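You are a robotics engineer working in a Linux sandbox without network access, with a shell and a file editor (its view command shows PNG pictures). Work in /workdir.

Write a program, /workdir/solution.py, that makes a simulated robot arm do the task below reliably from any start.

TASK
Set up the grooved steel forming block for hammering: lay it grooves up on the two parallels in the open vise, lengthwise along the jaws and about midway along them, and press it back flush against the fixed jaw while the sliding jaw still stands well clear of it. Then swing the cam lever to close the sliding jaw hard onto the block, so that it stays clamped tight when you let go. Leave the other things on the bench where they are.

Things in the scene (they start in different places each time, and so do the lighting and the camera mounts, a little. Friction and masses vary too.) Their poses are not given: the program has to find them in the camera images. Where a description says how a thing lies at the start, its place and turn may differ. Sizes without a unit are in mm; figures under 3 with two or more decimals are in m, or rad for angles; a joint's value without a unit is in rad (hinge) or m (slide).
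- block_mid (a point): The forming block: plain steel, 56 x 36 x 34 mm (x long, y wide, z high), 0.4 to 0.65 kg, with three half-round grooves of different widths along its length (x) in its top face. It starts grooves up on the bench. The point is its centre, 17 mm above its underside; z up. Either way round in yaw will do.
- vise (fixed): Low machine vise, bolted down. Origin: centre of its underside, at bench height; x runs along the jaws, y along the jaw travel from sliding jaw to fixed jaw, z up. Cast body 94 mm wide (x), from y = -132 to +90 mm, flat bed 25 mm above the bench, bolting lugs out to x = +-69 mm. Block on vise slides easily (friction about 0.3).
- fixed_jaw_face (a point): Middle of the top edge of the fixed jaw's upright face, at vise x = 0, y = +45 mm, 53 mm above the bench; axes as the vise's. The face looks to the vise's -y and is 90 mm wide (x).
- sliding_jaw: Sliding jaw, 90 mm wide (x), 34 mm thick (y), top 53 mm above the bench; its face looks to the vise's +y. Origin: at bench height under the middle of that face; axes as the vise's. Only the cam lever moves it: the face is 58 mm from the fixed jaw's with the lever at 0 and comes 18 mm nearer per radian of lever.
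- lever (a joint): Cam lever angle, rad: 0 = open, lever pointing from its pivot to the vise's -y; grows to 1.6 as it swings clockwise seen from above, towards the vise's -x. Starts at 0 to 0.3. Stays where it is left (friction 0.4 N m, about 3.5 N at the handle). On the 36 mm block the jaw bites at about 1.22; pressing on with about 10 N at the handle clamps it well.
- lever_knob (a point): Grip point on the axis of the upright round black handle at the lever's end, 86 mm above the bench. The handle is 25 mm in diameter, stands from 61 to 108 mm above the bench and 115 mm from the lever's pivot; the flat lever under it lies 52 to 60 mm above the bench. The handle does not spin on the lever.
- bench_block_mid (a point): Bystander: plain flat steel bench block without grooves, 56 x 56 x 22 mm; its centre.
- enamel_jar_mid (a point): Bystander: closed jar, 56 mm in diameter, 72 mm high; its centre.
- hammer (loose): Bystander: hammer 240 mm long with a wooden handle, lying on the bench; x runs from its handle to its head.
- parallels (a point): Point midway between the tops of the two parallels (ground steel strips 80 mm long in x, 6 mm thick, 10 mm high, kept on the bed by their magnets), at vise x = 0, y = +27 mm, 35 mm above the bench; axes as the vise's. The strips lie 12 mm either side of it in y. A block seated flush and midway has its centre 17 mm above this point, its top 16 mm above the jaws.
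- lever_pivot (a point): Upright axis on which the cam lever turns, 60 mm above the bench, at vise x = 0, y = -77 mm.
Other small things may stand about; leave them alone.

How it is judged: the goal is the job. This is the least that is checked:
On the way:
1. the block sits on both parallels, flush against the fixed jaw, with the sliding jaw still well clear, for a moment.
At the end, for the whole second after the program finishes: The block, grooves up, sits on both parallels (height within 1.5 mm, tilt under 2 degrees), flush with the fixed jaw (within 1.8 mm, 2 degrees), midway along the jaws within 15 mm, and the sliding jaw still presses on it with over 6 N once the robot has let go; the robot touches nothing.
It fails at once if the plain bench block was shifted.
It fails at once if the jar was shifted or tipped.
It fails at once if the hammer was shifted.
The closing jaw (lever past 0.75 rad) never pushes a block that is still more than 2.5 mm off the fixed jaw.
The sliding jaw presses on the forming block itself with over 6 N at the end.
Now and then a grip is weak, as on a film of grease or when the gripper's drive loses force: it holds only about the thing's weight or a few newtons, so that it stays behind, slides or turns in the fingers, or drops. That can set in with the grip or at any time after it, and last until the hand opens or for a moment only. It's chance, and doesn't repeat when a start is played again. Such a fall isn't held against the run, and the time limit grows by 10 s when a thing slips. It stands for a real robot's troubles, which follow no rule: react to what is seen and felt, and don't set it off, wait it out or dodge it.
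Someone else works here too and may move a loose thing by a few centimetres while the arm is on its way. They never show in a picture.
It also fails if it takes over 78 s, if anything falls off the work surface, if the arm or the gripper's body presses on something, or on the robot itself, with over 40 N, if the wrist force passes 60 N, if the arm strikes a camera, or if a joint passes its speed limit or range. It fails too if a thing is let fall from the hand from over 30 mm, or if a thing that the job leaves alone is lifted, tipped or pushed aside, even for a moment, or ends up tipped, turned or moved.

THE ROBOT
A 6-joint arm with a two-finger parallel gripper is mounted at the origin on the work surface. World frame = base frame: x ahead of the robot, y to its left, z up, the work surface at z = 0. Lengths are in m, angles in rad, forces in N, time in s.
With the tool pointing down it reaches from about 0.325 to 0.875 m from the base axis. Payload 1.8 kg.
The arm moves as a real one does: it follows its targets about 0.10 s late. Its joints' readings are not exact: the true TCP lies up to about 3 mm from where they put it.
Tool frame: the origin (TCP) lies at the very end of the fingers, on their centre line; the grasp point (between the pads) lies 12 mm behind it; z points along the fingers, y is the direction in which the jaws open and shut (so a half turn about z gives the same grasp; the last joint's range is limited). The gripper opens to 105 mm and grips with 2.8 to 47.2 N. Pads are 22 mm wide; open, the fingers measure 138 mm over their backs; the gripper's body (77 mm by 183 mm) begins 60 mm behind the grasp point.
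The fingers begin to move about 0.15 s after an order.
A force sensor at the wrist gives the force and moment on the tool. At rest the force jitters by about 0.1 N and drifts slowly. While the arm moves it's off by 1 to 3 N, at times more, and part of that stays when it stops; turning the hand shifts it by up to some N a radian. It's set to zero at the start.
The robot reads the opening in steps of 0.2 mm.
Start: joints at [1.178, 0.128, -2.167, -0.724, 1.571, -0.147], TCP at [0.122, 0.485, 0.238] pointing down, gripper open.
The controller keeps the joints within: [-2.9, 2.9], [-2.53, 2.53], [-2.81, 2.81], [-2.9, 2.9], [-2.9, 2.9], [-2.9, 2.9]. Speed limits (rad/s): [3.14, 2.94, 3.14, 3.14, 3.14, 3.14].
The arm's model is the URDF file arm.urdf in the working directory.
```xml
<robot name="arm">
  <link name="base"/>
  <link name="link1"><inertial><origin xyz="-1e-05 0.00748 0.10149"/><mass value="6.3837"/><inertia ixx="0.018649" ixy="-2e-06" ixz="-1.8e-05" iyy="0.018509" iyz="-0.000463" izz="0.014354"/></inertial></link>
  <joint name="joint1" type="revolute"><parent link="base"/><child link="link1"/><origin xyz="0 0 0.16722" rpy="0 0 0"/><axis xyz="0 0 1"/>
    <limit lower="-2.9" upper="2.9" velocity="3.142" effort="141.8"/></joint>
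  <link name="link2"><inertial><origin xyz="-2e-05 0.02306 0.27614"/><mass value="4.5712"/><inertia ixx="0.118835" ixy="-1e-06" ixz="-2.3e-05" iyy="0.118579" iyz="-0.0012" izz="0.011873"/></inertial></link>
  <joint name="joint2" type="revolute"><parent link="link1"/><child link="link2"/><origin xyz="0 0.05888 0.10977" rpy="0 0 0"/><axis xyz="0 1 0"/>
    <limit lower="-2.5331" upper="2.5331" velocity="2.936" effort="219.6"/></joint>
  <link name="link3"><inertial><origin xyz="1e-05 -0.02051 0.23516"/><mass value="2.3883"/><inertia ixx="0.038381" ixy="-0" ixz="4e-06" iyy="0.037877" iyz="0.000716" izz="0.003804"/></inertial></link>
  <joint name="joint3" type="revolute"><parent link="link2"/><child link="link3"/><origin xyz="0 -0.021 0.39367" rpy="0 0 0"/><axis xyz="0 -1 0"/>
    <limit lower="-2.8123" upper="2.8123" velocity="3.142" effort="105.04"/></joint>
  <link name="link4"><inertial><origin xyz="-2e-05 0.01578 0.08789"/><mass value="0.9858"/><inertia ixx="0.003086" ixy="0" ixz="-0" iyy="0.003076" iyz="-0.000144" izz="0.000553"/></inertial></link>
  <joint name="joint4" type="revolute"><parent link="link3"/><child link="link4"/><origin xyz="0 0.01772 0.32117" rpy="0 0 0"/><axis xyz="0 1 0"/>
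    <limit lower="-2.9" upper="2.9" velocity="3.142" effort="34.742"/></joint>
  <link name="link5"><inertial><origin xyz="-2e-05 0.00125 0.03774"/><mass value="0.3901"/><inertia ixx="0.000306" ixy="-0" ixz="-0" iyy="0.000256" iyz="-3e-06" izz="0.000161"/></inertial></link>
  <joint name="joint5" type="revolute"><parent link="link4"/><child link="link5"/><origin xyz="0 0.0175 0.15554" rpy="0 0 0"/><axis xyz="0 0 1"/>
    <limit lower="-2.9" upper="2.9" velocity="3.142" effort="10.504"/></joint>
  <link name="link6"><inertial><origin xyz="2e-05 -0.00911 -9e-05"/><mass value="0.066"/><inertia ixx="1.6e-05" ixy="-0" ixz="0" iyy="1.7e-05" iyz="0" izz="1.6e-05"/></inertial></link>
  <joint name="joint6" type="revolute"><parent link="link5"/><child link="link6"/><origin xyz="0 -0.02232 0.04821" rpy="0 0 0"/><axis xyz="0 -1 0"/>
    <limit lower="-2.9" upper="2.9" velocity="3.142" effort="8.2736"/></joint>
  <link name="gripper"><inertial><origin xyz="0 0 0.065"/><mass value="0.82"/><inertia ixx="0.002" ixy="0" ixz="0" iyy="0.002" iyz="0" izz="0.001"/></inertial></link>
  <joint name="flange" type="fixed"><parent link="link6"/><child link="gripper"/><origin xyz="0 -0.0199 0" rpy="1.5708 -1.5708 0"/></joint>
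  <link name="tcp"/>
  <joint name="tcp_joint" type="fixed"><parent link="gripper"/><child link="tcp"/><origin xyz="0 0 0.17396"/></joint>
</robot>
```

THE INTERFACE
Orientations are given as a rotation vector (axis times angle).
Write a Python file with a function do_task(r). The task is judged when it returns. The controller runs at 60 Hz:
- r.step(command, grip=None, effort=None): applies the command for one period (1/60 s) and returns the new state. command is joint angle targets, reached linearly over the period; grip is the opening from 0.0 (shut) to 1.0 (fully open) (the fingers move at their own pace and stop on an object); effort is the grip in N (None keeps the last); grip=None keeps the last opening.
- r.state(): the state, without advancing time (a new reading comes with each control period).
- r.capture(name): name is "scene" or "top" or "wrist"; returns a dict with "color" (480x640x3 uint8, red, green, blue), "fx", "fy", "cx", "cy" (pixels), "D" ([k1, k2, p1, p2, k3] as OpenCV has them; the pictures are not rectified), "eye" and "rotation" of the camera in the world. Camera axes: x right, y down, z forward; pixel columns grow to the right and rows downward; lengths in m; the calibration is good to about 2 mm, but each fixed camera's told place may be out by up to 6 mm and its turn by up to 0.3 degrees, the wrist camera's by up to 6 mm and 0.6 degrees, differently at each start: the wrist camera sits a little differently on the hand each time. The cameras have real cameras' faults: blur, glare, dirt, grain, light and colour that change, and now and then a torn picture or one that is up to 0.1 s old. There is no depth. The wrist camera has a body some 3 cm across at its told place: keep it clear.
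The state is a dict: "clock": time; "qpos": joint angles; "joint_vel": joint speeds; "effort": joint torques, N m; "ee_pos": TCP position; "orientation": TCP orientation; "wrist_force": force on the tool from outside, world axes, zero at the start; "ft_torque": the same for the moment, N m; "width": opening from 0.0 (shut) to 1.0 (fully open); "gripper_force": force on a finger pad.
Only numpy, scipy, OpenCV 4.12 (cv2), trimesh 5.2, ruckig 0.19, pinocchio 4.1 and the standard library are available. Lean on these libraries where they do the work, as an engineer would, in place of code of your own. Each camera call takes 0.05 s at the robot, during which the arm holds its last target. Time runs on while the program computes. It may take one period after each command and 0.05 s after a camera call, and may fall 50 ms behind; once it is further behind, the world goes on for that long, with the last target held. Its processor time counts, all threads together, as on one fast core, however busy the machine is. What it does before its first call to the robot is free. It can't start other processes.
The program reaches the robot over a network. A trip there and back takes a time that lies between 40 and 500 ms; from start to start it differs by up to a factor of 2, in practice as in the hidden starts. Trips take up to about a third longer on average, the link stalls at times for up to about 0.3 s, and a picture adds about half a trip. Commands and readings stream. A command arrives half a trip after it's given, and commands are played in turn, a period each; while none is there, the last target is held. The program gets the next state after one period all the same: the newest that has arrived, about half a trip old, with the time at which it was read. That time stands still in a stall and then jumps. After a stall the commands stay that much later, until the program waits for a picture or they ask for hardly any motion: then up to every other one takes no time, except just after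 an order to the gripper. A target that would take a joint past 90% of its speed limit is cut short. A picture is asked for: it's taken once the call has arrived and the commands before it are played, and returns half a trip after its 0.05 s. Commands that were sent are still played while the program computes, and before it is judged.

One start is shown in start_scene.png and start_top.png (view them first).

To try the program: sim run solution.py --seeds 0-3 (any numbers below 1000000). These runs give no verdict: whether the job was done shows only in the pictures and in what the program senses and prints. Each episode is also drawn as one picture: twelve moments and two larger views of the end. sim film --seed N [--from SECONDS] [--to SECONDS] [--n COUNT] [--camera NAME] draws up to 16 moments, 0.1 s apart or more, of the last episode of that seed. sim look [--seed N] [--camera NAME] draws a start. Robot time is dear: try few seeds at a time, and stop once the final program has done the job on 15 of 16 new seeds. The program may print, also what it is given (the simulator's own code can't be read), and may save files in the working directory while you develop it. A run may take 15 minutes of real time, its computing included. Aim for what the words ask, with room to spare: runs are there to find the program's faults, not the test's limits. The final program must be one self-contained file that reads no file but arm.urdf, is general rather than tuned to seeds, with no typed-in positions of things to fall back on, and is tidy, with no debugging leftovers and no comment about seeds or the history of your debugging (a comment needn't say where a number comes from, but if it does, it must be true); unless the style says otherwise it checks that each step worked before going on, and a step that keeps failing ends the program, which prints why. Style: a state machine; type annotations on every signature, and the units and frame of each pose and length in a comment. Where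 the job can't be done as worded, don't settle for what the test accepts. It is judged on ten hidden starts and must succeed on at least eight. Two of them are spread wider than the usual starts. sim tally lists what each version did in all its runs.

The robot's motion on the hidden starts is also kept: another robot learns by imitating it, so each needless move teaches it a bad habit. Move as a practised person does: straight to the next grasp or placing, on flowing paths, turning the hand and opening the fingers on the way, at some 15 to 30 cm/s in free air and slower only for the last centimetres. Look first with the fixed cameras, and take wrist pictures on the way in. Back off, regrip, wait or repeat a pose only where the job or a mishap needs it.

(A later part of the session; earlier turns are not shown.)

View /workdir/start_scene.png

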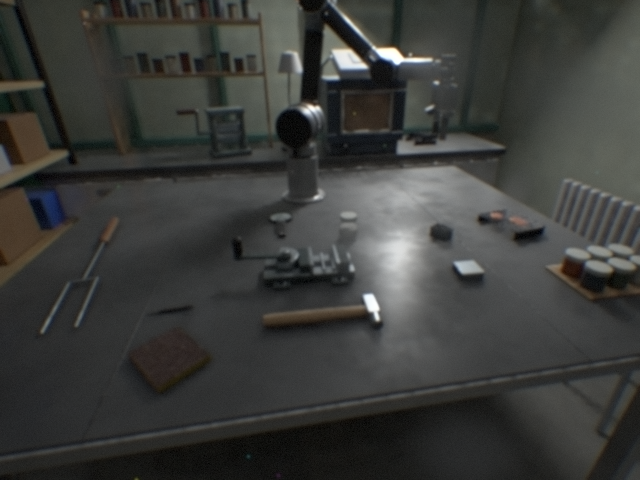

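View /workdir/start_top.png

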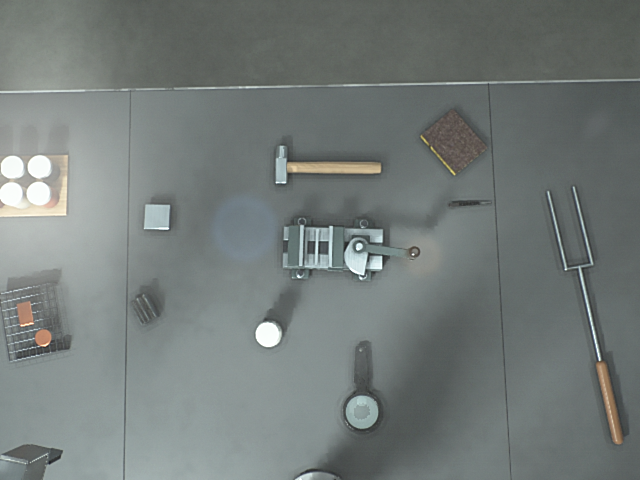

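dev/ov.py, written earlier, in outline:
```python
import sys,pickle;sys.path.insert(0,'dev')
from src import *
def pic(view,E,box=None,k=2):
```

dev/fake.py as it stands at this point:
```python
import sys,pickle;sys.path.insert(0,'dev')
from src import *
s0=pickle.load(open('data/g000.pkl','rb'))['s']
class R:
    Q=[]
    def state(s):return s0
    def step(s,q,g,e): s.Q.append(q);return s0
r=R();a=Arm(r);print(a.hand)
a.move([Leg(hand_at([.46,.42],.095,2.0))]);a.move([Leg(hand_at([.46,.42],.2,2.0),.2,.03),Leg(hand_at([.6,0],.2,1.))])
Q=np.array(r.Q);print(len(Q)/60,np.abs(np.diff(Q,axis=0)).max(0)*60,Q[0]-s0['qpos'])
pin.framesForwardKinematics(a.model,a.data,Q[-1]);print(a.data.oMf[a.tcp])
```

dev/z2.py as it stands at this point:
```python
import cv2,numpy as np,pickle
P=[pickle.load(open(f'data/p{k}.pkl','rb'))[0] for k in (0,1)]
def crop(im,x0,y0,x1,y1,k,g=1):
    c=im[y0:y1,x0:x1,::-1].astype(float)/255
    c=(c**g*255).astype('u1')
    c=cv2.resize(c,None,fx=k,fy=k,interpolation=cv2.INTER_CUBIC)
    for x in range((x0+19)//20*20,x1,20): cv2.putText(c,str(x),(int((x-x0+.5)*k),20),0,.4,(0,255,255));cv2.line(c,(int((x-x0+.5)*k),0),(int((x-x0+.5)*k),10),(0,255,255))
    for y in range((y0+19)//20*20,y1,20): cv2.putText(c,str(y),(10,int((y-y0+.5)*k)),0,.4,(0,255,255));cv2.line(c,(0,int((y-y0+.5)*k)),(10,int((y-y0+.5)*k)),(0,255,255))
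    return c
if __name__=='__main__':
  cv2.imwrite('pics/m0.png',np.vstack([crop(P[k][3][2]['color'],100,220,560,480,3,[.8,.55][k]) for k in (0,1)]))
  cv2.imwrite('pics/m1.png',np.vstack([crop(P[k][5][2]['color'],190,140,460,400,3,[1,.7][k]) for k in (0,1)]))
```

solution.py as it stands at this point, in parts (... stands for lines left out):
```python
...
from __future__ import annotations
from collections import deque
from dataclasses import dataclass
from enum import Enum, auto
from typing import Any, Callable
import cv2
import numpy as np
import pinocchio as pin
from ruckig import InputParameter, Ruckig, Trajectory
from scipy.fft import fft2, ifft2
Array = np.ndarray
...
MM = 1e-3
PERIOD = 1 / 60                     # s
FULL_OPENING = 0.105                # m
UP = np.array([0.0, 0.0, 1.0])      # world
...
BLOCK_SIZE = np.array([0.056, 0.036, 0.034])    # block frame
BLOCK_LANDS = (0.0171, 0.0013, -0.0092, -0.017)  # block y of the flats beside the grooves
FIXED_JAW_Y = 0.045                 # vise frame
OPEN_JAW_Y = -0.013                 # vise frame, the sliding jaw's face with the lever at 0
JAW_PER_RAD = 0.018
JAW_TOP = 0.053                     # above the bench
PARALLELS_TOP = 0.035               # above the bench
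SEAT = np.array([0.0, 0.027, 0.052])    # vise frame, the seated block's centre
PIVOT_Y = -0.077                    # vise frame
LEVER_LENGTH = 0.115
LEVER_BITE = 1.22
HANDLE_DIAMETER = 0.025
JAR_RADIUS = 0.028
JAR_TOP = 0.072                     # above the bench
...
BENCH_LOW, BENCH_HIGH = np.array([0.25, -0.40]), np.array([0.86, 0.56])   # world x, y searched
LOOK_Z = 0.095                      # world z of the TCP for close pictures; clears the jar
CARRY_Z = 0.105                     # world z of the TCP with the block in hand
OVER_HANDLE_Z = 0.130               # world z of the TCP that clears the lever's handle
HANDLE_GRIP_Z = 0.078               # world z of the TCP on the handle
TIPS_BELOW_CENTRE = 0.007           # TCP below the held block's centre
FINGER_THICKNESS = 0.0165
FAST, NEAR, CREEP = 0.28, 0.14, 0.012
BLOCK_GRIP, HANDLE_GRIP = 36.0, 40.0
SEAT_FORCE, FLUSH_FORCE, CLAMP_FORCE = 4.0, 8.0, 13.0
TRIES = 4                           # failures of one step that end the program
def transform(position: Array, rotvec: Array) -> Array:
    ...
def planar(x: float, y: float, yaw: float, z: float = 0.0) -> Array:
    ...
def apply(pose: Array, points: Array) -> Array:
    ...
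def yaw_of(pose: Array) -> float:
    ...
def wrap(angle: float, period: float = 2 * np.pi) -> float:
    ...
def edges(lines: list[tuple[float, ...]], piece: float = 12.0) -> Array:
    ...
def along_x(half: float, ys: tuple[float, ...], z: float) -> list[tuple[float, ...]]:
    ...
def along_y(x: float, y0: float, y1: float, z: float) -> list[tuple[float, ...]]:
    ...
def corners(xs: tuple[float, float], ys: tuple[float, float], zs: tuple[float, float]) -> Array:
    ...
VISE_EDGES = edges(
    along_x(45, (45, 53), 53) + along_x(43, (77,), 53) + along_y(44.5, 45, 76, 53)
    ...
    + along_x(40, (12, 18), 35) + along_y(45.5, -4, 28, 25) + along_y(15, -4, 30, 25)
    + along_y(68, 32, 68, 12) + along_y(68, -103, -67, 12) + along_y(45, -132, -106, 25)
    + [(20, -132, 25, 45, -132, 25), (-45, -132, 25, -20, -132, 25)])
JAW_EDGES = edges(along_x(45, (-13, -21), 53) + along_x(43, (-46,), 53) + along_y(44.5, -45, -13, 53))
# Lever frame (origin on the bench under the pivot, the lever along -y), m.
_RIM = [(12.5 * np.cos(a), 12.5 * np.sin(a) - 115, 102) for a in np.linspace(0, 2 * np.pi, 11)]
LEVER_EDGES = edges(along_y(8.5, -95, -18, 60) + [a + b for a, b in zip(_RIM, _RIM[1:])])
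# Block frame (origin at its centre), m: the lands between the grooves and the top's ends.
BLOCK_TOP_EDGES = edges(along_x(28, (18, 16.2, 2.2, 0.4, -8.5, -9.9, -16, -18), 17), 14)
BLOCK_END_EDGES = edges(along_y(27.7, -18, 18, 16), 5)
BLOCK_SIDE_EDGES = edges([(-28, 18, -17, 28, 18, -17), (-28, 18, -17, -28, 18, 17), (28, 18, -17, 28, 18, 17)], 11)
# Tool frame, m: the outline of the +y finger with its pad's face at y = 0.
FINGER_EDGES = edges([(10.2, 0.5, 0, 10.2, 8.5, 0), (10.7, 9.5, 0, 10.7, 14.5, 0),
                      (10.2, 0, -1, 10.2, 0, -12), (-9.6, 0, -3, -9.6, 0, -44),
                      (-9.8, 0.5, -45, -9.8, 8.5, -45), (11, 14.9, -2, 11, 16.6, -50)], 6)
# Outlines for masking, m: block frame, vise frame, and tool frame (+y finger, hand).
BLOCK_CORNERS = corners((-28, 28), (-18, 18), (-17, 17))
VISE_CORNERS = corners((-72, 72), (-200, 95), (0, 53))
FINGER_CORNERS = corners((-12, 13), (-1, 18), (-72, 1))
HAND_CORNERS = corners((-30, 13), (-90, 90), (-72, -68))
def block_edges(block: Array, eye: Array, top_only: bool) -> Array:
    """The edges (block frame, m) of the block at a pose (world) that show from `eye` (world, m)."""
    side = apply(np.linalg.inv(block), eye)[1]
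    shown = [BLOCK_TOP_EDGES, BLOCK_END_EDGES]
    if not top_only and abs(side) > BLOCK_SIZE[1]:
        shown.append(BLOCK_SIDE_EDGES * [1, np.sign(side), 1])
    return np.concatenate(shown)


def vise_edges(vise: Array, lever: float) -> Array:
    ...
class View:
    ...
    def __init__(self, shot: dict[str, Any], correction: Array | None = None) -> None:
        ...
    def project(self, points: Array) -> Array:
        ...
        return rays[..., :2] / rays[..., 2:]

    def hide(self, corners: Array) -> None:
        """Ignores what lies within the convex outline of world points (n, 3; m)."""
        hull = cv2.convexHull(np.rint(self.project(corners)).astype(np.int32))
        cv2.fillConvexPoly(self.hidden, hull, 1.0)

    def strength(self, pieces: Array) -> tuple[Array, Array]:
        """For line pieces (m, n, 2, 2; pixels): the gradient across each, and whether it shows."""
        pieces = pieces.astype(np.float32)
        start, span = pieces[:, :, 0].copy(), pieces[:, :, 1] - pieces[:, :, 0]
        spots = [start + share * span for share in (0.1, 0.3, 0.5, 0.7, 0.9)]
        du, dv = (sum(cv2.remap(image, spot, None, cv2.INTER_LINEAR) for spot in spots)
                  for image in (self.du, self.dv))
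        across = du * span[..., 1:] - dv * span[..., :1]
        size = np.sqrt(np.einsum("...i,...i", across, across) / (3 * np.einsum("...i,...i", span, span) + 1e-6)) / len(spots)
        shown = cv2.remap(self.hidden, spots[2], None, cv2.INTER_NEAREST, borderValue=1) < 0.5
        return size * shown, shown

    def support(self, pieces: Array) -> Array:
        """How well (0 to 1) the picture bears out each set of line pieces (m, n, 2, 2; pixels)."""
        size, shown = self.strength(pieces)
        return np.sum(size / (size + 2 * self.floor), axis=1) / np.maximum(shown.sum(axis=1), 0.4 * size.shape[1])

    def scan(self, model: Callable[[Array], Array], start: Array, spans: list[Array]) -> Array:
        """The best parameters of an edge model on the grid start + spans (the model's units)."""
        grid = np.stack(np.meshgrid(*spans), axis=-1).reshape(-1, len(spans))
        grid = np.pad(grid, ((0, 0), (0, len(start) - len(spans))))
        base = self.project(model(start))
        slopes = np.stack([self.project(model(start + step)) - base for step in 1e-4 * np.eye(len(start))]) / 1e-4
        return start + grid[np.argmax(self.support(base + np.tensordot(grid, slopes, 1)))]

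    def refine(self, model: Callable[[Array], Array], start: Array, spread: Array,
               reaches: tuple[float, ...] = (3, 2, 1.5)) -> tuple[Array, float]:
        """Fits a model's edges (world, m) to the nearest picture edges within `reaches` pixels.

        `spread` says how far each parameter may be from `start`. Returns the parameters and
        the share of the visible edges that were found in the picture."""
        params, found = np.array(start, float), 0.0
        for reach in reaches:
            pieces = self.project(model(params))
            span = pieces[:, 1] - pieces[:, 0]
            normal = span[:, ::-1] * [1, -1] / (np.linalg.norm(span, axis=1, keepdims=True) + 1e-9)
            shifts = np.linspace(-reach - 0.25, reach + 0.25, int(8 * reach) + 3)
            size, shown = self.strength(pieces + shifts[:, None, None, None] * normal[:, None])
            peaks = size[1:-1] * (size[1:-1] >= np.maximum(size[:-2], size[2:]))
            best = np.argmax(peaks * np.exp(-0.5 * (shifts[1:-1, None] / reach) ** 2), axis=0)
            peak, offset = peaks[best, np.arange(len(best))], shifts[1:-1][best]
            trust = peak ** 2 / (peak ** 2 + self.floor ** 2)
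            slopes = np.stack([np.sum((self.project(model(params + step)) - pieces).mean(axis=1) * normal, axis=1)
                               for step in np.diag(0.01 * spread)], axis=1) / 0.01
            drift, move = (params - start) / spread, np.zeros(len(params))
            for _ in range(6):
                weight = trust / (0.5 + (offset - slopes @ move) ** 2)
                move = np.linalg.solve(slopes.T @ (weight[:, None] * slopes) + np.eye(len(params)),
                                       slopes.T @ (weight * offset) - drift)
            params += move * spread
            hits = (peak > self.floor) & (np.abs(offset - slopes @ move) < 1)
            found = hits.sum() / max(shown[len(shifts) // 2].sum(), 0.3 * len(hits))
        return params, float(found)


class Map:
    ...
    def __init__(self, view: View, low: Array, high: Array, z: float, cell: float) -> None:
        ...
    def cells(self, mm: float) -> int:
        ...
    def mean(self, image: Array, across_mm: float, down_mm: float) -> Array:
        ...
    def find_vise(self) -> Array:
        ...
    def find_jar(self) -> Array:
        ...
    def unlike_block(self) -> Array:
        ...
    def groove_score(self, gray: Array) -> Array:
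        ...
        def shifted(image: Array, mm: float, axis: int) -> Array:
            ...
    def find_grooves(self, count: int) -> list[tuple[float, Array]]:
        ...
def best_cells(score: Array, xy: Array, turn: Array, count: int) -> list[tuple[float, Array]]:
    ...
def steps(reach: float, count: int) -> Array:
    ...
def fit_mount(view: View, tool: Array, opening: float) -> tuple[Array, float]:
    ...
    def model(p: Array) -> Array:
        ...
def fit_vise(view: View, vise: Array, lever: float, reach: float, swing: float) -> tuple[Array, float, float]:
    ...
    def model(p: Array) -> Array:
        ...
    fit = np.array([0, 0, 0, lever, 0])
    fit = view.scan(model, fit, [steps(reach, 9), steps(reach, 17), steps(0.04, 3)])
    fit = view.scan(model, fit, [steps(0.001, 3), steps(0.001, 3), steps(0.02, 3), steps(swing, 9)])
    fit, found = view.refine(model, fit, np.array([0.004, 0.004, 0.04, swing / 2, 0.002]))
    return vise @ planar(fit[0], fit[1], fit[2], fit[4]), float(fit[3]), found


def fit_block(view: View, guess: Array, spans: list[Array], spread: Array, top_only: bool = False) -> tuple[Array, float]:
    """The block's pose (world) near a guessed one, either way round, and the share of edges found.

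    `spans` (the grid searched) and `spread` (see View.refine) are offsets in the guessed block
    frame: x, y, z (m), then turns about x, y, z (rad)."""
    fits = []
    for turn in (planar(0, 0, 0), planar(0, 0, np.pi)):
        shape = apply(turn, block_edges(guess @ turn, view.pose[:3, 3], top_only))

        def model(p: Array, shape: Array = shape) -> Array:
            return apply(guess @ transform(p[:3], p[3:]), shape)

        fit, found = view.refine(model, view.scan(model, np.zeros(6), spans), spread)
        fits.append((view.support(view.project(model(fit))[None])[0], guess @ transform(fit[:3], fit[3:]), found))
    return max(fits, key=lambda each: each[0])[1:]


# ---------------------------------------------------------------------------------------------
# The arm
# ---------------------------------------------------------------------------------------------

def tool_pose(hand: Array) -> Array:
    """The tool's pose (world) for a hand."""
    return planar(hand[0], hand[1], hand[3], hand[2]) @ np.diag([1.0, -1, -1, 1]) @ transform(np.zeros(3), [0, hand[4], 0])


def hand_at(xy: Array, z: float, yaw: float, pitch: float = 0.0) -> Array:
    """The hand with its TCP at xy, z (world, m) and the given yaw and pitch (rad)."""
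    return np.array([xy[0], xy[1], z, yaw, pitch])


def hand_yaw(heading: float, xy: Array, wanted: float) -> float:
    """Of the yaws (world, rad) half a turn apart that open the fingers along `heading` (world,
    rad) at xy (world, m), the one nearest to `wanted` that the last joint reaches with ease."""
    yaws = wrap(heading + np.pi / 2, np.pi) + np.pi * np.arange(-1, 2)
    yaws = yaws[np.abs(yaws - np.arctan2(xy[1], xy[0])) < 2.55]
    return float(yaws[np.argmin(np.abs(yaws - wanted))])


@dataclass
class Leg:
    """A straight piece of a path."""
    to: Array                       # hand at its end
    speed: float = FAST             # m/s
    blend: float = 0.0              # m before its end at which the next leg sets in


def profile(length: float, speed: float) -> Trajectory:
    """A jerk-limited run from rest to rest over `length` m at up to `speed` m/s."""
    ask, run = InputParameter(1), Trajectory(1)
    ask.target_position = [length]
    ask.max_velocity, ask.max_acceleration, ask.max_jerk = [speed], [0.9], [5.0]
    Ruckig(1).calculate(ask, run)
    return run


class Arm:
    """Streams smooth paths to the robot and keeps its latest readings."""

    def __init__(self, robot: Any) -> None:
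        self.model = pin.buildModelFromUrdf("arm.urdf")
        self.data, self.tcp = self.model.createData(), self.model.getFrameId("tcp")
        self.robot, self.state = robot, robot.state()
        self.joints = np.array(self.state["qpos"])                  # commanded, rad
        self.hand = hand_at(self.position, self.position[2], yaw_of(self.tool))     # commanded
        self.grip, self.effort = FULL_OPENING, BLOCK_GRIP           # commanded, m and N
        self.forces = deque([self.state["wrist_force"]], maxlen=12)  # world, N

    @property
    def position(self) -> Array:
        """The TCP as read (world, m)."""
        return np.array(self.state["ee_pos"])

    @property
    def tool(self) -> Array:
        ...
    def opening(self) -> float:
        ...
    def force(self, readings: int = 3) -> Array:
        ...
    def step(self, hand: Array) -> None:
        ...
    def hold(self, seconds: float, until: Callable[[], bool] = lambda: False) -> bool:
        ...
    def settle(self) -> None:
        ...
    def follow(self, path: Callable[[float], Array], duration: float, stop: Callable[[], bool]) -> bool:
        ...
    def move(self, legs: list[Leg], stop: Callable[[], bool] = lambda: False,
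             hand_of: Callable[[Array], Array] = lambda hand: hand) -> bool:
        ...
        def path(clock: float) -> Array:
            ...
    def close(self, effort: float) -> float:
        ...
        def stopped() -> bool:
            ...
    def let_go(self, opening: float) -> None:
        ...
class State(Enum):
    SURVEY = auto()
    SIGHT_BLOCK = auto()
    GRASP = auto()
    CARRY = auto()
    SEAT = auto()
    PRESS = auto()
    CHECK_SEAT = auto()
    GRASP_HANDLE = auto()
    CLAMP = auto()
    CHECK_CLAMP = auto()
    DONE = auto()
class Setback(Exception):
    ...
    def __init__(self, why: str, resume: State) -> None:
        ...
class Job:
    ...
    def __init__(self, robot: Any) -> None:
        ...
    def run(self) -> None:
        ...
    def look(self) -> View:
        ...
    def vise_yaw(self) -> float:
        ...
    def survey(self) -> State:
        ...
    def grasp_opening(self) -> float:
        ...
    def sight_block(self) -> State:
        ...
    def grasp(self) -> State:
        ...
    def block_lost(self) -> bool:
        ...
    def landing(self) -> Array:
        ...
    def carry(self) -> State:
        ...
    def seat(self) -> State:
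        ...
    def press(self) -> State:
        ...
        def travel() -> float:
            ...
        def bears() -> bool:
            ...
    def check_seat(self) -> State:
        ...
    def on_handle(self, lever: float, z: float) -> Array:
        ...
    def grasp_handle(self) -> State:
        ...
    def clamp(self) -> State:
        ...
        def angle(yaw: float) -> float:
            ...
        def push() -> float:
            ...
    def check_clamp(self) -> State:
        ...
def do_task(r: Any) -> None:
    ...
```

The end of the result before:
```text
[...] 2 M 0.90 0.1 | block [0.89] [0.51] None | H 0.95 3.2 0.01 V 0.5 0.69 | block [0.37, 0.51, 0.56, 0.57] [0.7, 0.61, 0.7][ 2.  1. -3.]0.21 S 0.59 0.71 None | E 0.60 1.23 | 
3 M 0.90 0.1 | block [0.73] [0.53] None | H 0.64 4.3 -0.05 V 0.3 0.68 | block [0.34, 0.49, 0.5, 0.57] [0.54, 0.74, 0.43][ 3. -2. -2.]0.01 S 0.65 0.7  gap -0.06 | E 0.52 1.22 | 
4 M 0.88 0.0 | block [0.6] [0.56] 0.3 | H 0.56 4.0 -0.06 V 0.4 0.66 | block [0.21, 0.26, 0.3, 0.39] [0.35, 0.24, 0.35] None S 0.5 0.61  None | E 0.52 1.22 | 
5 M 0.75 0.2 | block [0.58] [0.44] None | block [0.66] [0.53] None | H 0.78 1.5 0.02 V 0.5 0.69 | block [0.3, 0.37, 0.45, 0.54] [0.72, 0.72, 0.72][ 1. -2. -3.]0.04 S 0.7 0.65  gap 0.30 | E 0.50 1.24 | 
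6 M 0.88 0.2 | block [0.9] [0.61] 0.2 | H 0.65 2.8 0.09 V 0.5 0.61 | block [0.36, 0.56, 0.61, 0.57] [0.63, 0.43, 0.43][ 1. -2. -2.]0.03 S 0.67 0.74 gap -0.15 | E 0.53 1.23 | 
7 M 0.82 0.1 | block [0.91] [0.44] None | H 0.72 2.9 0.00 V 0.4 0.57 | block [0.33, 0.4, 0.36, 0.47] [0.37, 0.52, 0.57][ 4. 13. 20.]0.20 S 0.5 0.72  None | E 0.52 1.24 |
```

```bash
cd /workdir; python3 - <<'E'
s=open('dev/src.py').read()
def rep(a,b,n=1):
    global s
    assert s.count(a)==n,(s.count(a),a); s=s.replace(a,b)
rep('''# Block frame (origin at its centre), m: the lands between the grooves and the top's ends.
BLOCK_TOP_EDGES = edges(along_x(28, (18, 16.2, 2.2, 0.4, -8.5, -9.9, -16, -18), 17), 14)
BLOCK_END_EDGES = edges(along_y(27.7, -18, 18, 16), 5)
''','''# Block frame, m: the grooves' rims, each with its bright land on the left; the rest of the top
# face's outline; and the +y side face.
BLOCK_RIMS = edges(along_x(28, (16.2, 0.4, -9.9), 17) + along_x(-28, (2.2, -8.5, -16), 17), 14)
BLOCK_OUTLINE = np.concatenate([edges(along_x(28, (-18, 18), 17), 14), edges(along_y(27.7, -18, 18, 16), 6)])
''')
rep("shown = [BLOCK_TOP_EDGES, BLOCK_END_EDGES]","shown = [BLOCK_RIMS, BLOCK_OUTLINE]")
rep('''    def strength(self, pieces: Array) -> tuple[Array, Array]:
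        """For line pieces (m, n, 2, 2; pixels): the gradient across each, and whether it shows."""''','''    def strength(self, pieces: Array, lit: int) -> tuple[Array, Array]:
        """For line pieces (m, n, 2, 2; pixels): the gradient across each, and whether it shows.
        The first `lit` of each set count only if they are brighter on their left."""''')
rep('''        shown = cv2.remap(self.hidden, spots[2]''','''        size[:, :lit] *= across[:, :lit].sum(axis=-1) > 0
        shown = cv2.remap(self.hidden, spots[2]''')
rep("def support(self, pieces: Array)","def support(self, pieces: Array, lit: int)")
rep("size, shown = self.strength(pieces)","size, shown = self.strength(pieces, lit)")
rep("start: Array, spans: list[Array]) -> Array:","start: Array, spans: list[Array], lit: int = 0) -> Array:")
rep("np.tensordot(grid, slopes, 1)))]","np.tensordot(grid, slopes, 1), lit))]")
rep('''spread: Array,
               reaches: tuple[float, ...] = (3, 2, 1.5)) -> tuple[Array, float]:
        """Fits a model's edges (world, m) to the nearest picture edges within `reaches` pixels.
''','''spread: Array, lit: int = 0) -> tuple[Array, float]:
        """Fits a model's edges (world, m) to the picture's edges within a few pixels of them.
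''')
rep("for reach in reaches:","for reach in (3, 2, 1.5):")
rep("normal[:, None])\n","normal[:, None], lit)\n")
rep("hits = (peak > self.floor) &","hits = (peak > 0.7 * self.floor) &")
a=s.index("def fit_block(");b=s.index("def fit_seated(")
s=s[:a]+'''def fit_block(view: View, guess: Array, spans: list[Array], spread: Array, top_only: bool = False) -> tuple[Array, float]:
    """The block's pose (world) near a guessed one, either way round, and its support (0 to 1).

    `spans` (the grid searched) and `spread` (see View.refine) are offsets in the guessed block
    frame: x, y, z (m), then turns about x, y, z (rad)."""
    fits, lit = [], len(BLOCK_RIMS)
    for turn in (planar(0, 0, 0), planar(0, 0, np.pi)):
        shape = apply(turn, block_edges(guess @ turn, view.pose[:3, 3], top_only))

        def model(p: Array, shape: Array = shape) -> Array:
            return apply(guess @ transform(p[:3], p[3:]), shape)

        fit, _ = view.refine(model, view.scan(model, np.zeros(6), spans, lit), spread, lit)
        fits.append((guess @ transform(fit[:3], fit[3:]), float(view.support(view.project(model(fit))[None], lit)[0])))
    return best_fit(fits)


def best_fit(fits: list[tuple[Array, float]]) -> tuple[Array, float]:
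    """Of (pose, support) pairs, the best supported."""
    return max(fits, key=lambda fit: fit[1], default=(np.eye(4), 0.0))


def find_block(view: View, xy: Array, vise: Array) -> Array | None:
    """The pose (world) of the block, if it lies grooves up near xy (world, m) in a wrist view:
    level on the bench, or, after a mishap, level or leaning on the vise at the pose `vise` (world)."""
    fits = []
    guess, score = Map(view, xy - 0.11, xy + 0.11, BLOCK_SIZE[2], 0.0015).find_grooves()
    print('block', round(score, 2), end=' ')  #DBG
    if score > 0.3 and not on_vise(vise, guess[:2, 3], 0.01):
        fits.append(fit_block(view, guess, [steps(0.008, 9), steps(0.003, 9), NONE, NONE, NONE, steps(0.08, 9)],
                              np.array([0.004, 0.003, 0.002, 0.003, 0.003, 0.05])))
    elif on_vise(vise, xy, 0.08):
        # Its underside's height (m) and the leans (rad) it can have there.
        for z, leans in ((PARALLELS_TOP, [0.0]), (JAW_TOP, [0.0]), (PARALLELS_TOP - 0.006, [-0.4, -0.2, 0.2, 0.4]),
                         (PARALLELS_TOP + 0.007, [-0.6, -0.4, 0.4, 0.6])):
            guess, score = Map(view, xy - 0.09, xy + 0.09, z + BLOCK_SIZE[2], 0.0015).find_grooves()
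            if score > 0.2 and on_vise(vise, guess[:2, 3], 0.01):
                top = planar(0, 0, 0, BLOCK_SIZE[2] / 2)
                fits += [fit_block(view, guess @ top @ transform(np.zeros(3), [lean, 0, 0]) @ np.linalg.inv(top),
                                   [steps(0.008, 5), steps(0.004, 11), NONE, NONE, NONE, steps(0.08, 7)],
                                   np.array([0.004, 0.003, 0.002, 0.005 + abs(lean) / 5, 0.01, 0.05]), top_only=True)
                         for lean in leans]
    block, support = best_fit(fits)
    print([round(f[1], 2) for f in fits])  #DBG
    return block if support > BLOCK_SUPPORT else None


def turn_in_fingers(held: Array) -> float:
    """How far (rad) a block at the pose `held` (tool frame) is turned about the tool's y axis."""
    return float(np.arctan2(-held[0, 2], -held[2, 2]))


def fit_held(view: View, tool: Array, held: Array) -> tuple[Array, float]:
    """The pose (world) of the block in the fingers and its support. `tool` is the tool's pose
    (world), `held` the block's (tool frame) before it may have slid or turned."""
    def guess(slide: float, turn: float) -> Array:
        return (tool @ transform([held[0, 3], 0, held[2, 3] + slide], [0, turn_in_fingers(held) + turn, 0])
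                @ np.diag([1.0, -1, -1, 1]) @ planar(0, 0, np.pi / 2))

    spread = np.array([0.001, 0.004, 0.004, 0.05, 0.005, 0.005])
    fit = fit_block(view, guess(0.0, 0.0), [NONE, steps(0.004, 13), steps(0.004, 9)], spread)
    if fit[1] > 0.68:
        return fit
    slid = best_fit([fit_block(view, guess(0.009, turn), [NONE, steps(0.009, 25), steps(0.012, 17)], spread)
                     for turn in steps(0.4, 9)])
    return slid if slid[1] > fit[1] + 0.03 else fit


'''+s[b:]
rep('''        turned = np.arctan2(self.held[0, 2], -self.held[2, 2])      # rad, of the block between the pads
        pitch = float(np.clip(turned, -0.5, 0.5))''','''        turned = turn_in_fingers(self.held)
        pitch = float(np.clip(-turned, -0.5, 0.5))''')
rep("STEEL_FRICTION = 0.3\n","STEEL_FRICTION = 0.3\nBLOCK_SUPPORT, EDGES_FOUND = 0.3, 0.5   # least quality (0 to 1) of a fit that is believed\n")
rep("if found < 0.6 or vise_found < 0.55 or","if found < BLOCK_SUPPORT or vise_found < EDGES_FOUND or")
rep('''        if found < 0.55:
            raise Setback("the block doesn't show in the fingers"''','''        if found < BLOCK_SUPPORT:
            raise Setback("the block doesn't show in the fingers"''')
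s=s.replace("if found < 0.55:","if found < EDGES_FOUND:")
open('dev/src.py','w').write(s)
E
python3 dev/replay.py 0 0 1 2 3 4 5 6 7;python3 dev/replay.py 1 0 1 2 3 4 5 6 7
mkdir -p wr; for s in $(seq 10 49); do f=$(sim look --seed $s --camera wrist | awk '{print $2}'); mv $f wr/$s.png; done
cat > dev/tm.py <<'E'
from ov import *
g=pickle.load(open('data/g000.pkl','rb'));T=transform(g['s']['ee_pos'],g['s']['orientation']);o=[];M=[]
for s in range(10,50):
    c=dict(g['wrist']);c['color']=cv2.imread(f'wr/{s}.png')[...,::-1].copy();v=View(c);m,f=fit_mount(v,T,.105);M.append(np.r_[s,m[:3,3]*1e3,f,v.floor])
    im=pic(View(c,m),fingers(g['s']),(100,290,260,440),1.25);cv2.putText(im,'%d %.2f'%(s,f),(0,12),0,.45,(0,255,255));o.append(im)
print(np.array(M),np.mean(M,0));cv2.imwrite('pics/m0.png',np.vstack([np.hstack(o[i:i+8]) for i in range(0,40,8)]))
E
python3 dev/tm.py
```

View /workdir/pics/m0.png

```text
0 M 0.93 0.1 | block 0.87 [0.8] 0.0 | H 0.68 5.3 -0.19 V 1.7 0.61 | block 0.32 [0.83, 0.68, 0.6, 0.79, 0.65, 0.61, 0.66, 0.66, 0.65, 0.55][ 2. -0.  0.]0.00 S 0.83 0.81 gap 0.56 | E 0.56 1.22 | 
1 M 0.93 0.2 | block 0.79 [0.74] 0.2 | H 0.82 0.9 0.01 V 0.1 0.73 | block 0.27 [0.73, 0.56, 0.61, 0.57, 0.68, 0.6, 0.55, 0.61, 0.49, 0.49][ 0. -1. -1.]0.00 S 0.72 0.83 gap 0.16 | E 0.71 1.24 | 
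2 M 0.95 0.1 | block 0.94 [0.81] 0.1 | H 0.71 5.5 -0.23 V 0.3 0.91 | block 0.4 [0.8, 0.61, 0.62, 0.66, 0.74, 0.74, 0.58, 0.55, 0.54, 0.51][ 2. -1. -2.]0.00 S 0.72 0.86 gap -0.52 | E 0.72 1.24 | 
3 M 0.90 0.0 | block 0.96 [0.76] 0.1 | H 0.76 1.9 0.01 V 0.2 0.87 | block 0.26 [0.78, 0.54, 0.57, 0.75, 0.62, 0.63, 0.49, 0.5, 0.56, 0.52][ 3. -1. -1.]0.00 S 0.78 0.72 gap -0.21 | E 0.66 1.23 | 
4 M 0.93 0.0 | block 0.83 [0.68] 0.2 | H 0.77 2.3 0.00 V 0.1 0.85 | block 0.25 [0.61, 0.44, 0.52, 0.51, 0.61, 0.48, 0.44, 0.51, 0.41, 0.41][ 2. -1. -2.]0.00 S 0.58 0.73 gap 0.19 | E 0.65 1.23 | 
5 M 0.90 0.0 | block 0.84 [0.74] 0.1 | block 0.81 [0.75] 0.1 | H 0.69 11.0 -0.29 V 0.1 0.79 | block 0.28 [0.8, 0.63, 0.55, 0.59, 0.81, 0.66, 0.54, 0.55, 0.54, 0.52][ 1. -5. -6.]0.12 S 0.8 0.74  gap 0.40 | E 0.69 1.22 | 
6 M 0.88 0.0 | block 0.97 [0.7] 0.2 | H 0.80 2.1 -0.01 V 0.3 0.66 | block 0.33 [0.75, 0.54, 0.61, 0.71, 0.54, 0.56, 0.57, 0.59, 0.55, 0.52][ 0. -1. -1.]0.00 S 0.75 0.82 gap 0.07 | E 0.75 1.24 | 
7 M 0.90 0.1 | block 0.96 [0.74] 0.1 | H 0.80 4.7 0.02 V 0.2 0.78 | block 0.27 [0.61, 0.58, 0.55, 0.6, 0.66, 0.57, 0.45, 0.52, 0.49, 0.5][ 2. -6. -9.]0.12 S 0.71 0.89 gap -0.17 | E 0.69 1.23 | 
0 M 0.55 0.3 | block 0.82 [0.47] 0.2 | H 0.58 3.4 0.04 V 0.2 0.59 | block 0.34 [0.5, 0.41, 0.42, 0.46, 0.37, 0.39, 0.32, 0.3, 0.39, 0.31][ 2. -0.  1.]0.00 S 0.5 0.6 [ gap 0.74 | E 0.54 1.24 | 
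1 M 0.82 0.7 | block 0.77 [0.53] 0.3 | H 0.63 0.9 0.01 V 0.1 0.65 | block 0.36 [0.48, 0.4, 0.41, 0.42, 0.46, 0.4, 0.37, 0.38, 0.35, 0.36][ 0. -2. -2.]0.00 S 0.48 0.81 gap 0.16 | E 0.56 1.23 | 
2 M 0.90 0.1 | block 0.89 [0.54] 0.4 | H 0.60 3.2 0.01 V 0.5 0.71 | block 0.37 [0.47, 0.38, 0.38, 0.43, 0.49, 0.41, 0.33, 0.31, 0.31, 0.39][ 2. -6. -7.]0.15 S 0.47 0.71 gap -0.35 | E 0.65 1.23 | 
3 M 0.90 0.1 | block 0.73 [0.41] 0.5 | H 0.44 2.2 0.01 V 0.3 0.71 | block 0.34 [0.43, 0.25, 0.32, 0.41, 0.37, 0.32, 0.29, 0.29, 0.3, 0.29][ 3. -1. -1.]0.00 S 0.43 0.72 gap -0.01 | E 0.56 1.22 | 
4 M 0.88 0.0 | block 0.6 [0.36] 0.2 | H 0.48 2.4 0.00 V 0.4 0.73 | block 0.21 [0.3, 0.26, 0.27, 0.27, 0.29, 0.25, 0.22, 0.25, 0.24, 0.23] None S 0.3 0.62  None | E 0.55 1.22 | 
5 M 0.88 0.2 | block 0.58 [0.36] 0.1 | block 0.66 [0.39] 0.2 | H 0.52 5.7 -0.05 V 0.5 0.71 | block 0.3 [0.45, 0.37, 0.3, 0.31, 0.44, 0.37, 0.26, 0.29, 0.29, 0.3][ 1. -1. -1.]0.00 S 0.45 0.69 gap 0.31 | E 0.52 1.24 | 
6 M 0.88 0.2 | block 0.9 [0.47] 0.2 | H 0.58 1.7 0.00 V 0.5 0.63 | block 0.36 [0.47, 0.4, 0.42, 0.48, 0.51, 0.43, 0.41, 0.43, 0.38, 0.4][ 0. -5. -6.]0.12 S 0.53 0.77 gap -0.20 | E 0.59 1.23 | 
7 M 0.82 0.1 | block 0.91 [0.41] 0.4 | H 0.50 8.8 -0.09 V 0.4 0.58 | block 0.33 [0.42, 0.35, 0.3, 0.38, 0.39, 0.33, 0.32, 0.28, 0.31, 0.29][ 1. -1. -1.]0.00 S 0.39 0.72 gap -0.18 | E 0.57 1.24 | 
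[[10.     3.414 -3.07  -3.418  0.9    0.012]
 [11.    -1.39  -4.405 -2.54   0.925  0.012]
 [12.    -0.091  0.376  5.029  0.8    0.012]
 [13.    -2.992 -1.864  3.326  0.9    0.012]
 [14.    -1.915 -3.404  1.068  0.9    0.012]
 [15.     5.048 -0.399  4.48   0.9    0.012]
 [16.     1.122 -4.456  3.069  0.875  0.012]
 [17.     0.82   1.751  5.333  0.925  0.012]
 [18.    -0.949 -5.17   3.884  0.85   0.012]
 [19.     2.981 -2.376  0.36   0.925  0.012]
 [20.    -0.597 -0.099  1.475  0.925  0.012]
 [21.     0.192  1.411  1.147  0.85   0.012]
 [22.    -1.303 -1.28  -4.676  0.925  0.012]
 [23.    -0.486 -2.794  4.87   0.9    0.012]
 [24.     4.093  4.334 -0.296  0.875  0.012]
 [25.     3.393 -3.544  0.669  0.925  0.012]
 [26.     0.816 -5.293  1.044  0.85   0.012]
 [27.    -3.869 -0.038 -0.561  0.875  0.012]
 [28.     1.816  1.976 -0.023  0.85   0.012]
 [29.    -1.348 -3.292 -0.982  0.925  0.027]
 [30.    -0.419 -2.736 -4.094  0.975  0.015]
 [31.    -3.926  2.566  1.008  0.9    0.012]
 [32.     0.545 -0.377  2.413  0.9    0.012]
 [33.    -0.482  5.009  0.786  0.925  0.012]
 [34.     2.28  -4.096  0.479  0.9    0.012]
 [35.    -1.761 -2.884 -4.314  0.9    0.012]
 [36.    -2.335  0.891 -3.067  0.95   0.012]
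 [37.     1.267 -1.408 -3.529  0.9    0.012]
 [38.    -0.946 -3.517  0.764  0.925  0.012]
 [39.    -2.874  1.623  1.231  0.875  0.012]
 [40.     3.371 -0.081 -3.888  0.875  0.012]
 [41.    -0.001  1.592  5.848  0.9    0.012]
 [42.     2.534 -1.74   1.073  0.9    0.012]
 [43.     0.362  3.928  0.587  0.925  0.012]
 [44.     3.76  -1.83   4.544  0.925  0.012]
 [45.    -0.155 -2.94  -1.833  0.9    0.012]
 [46.     0.057  3.195  0.663  0.95   0.012]
 [47.     0.867  3.066 -2.892  0.925  0.012]
 [48.     3.133  4.248  0.331  0.925  0.012]
 [49.    -2.644  2.003  2.152  0.95   0.012]] [29.5    0.285 -0.628  0.538  0.903  0.012]
```

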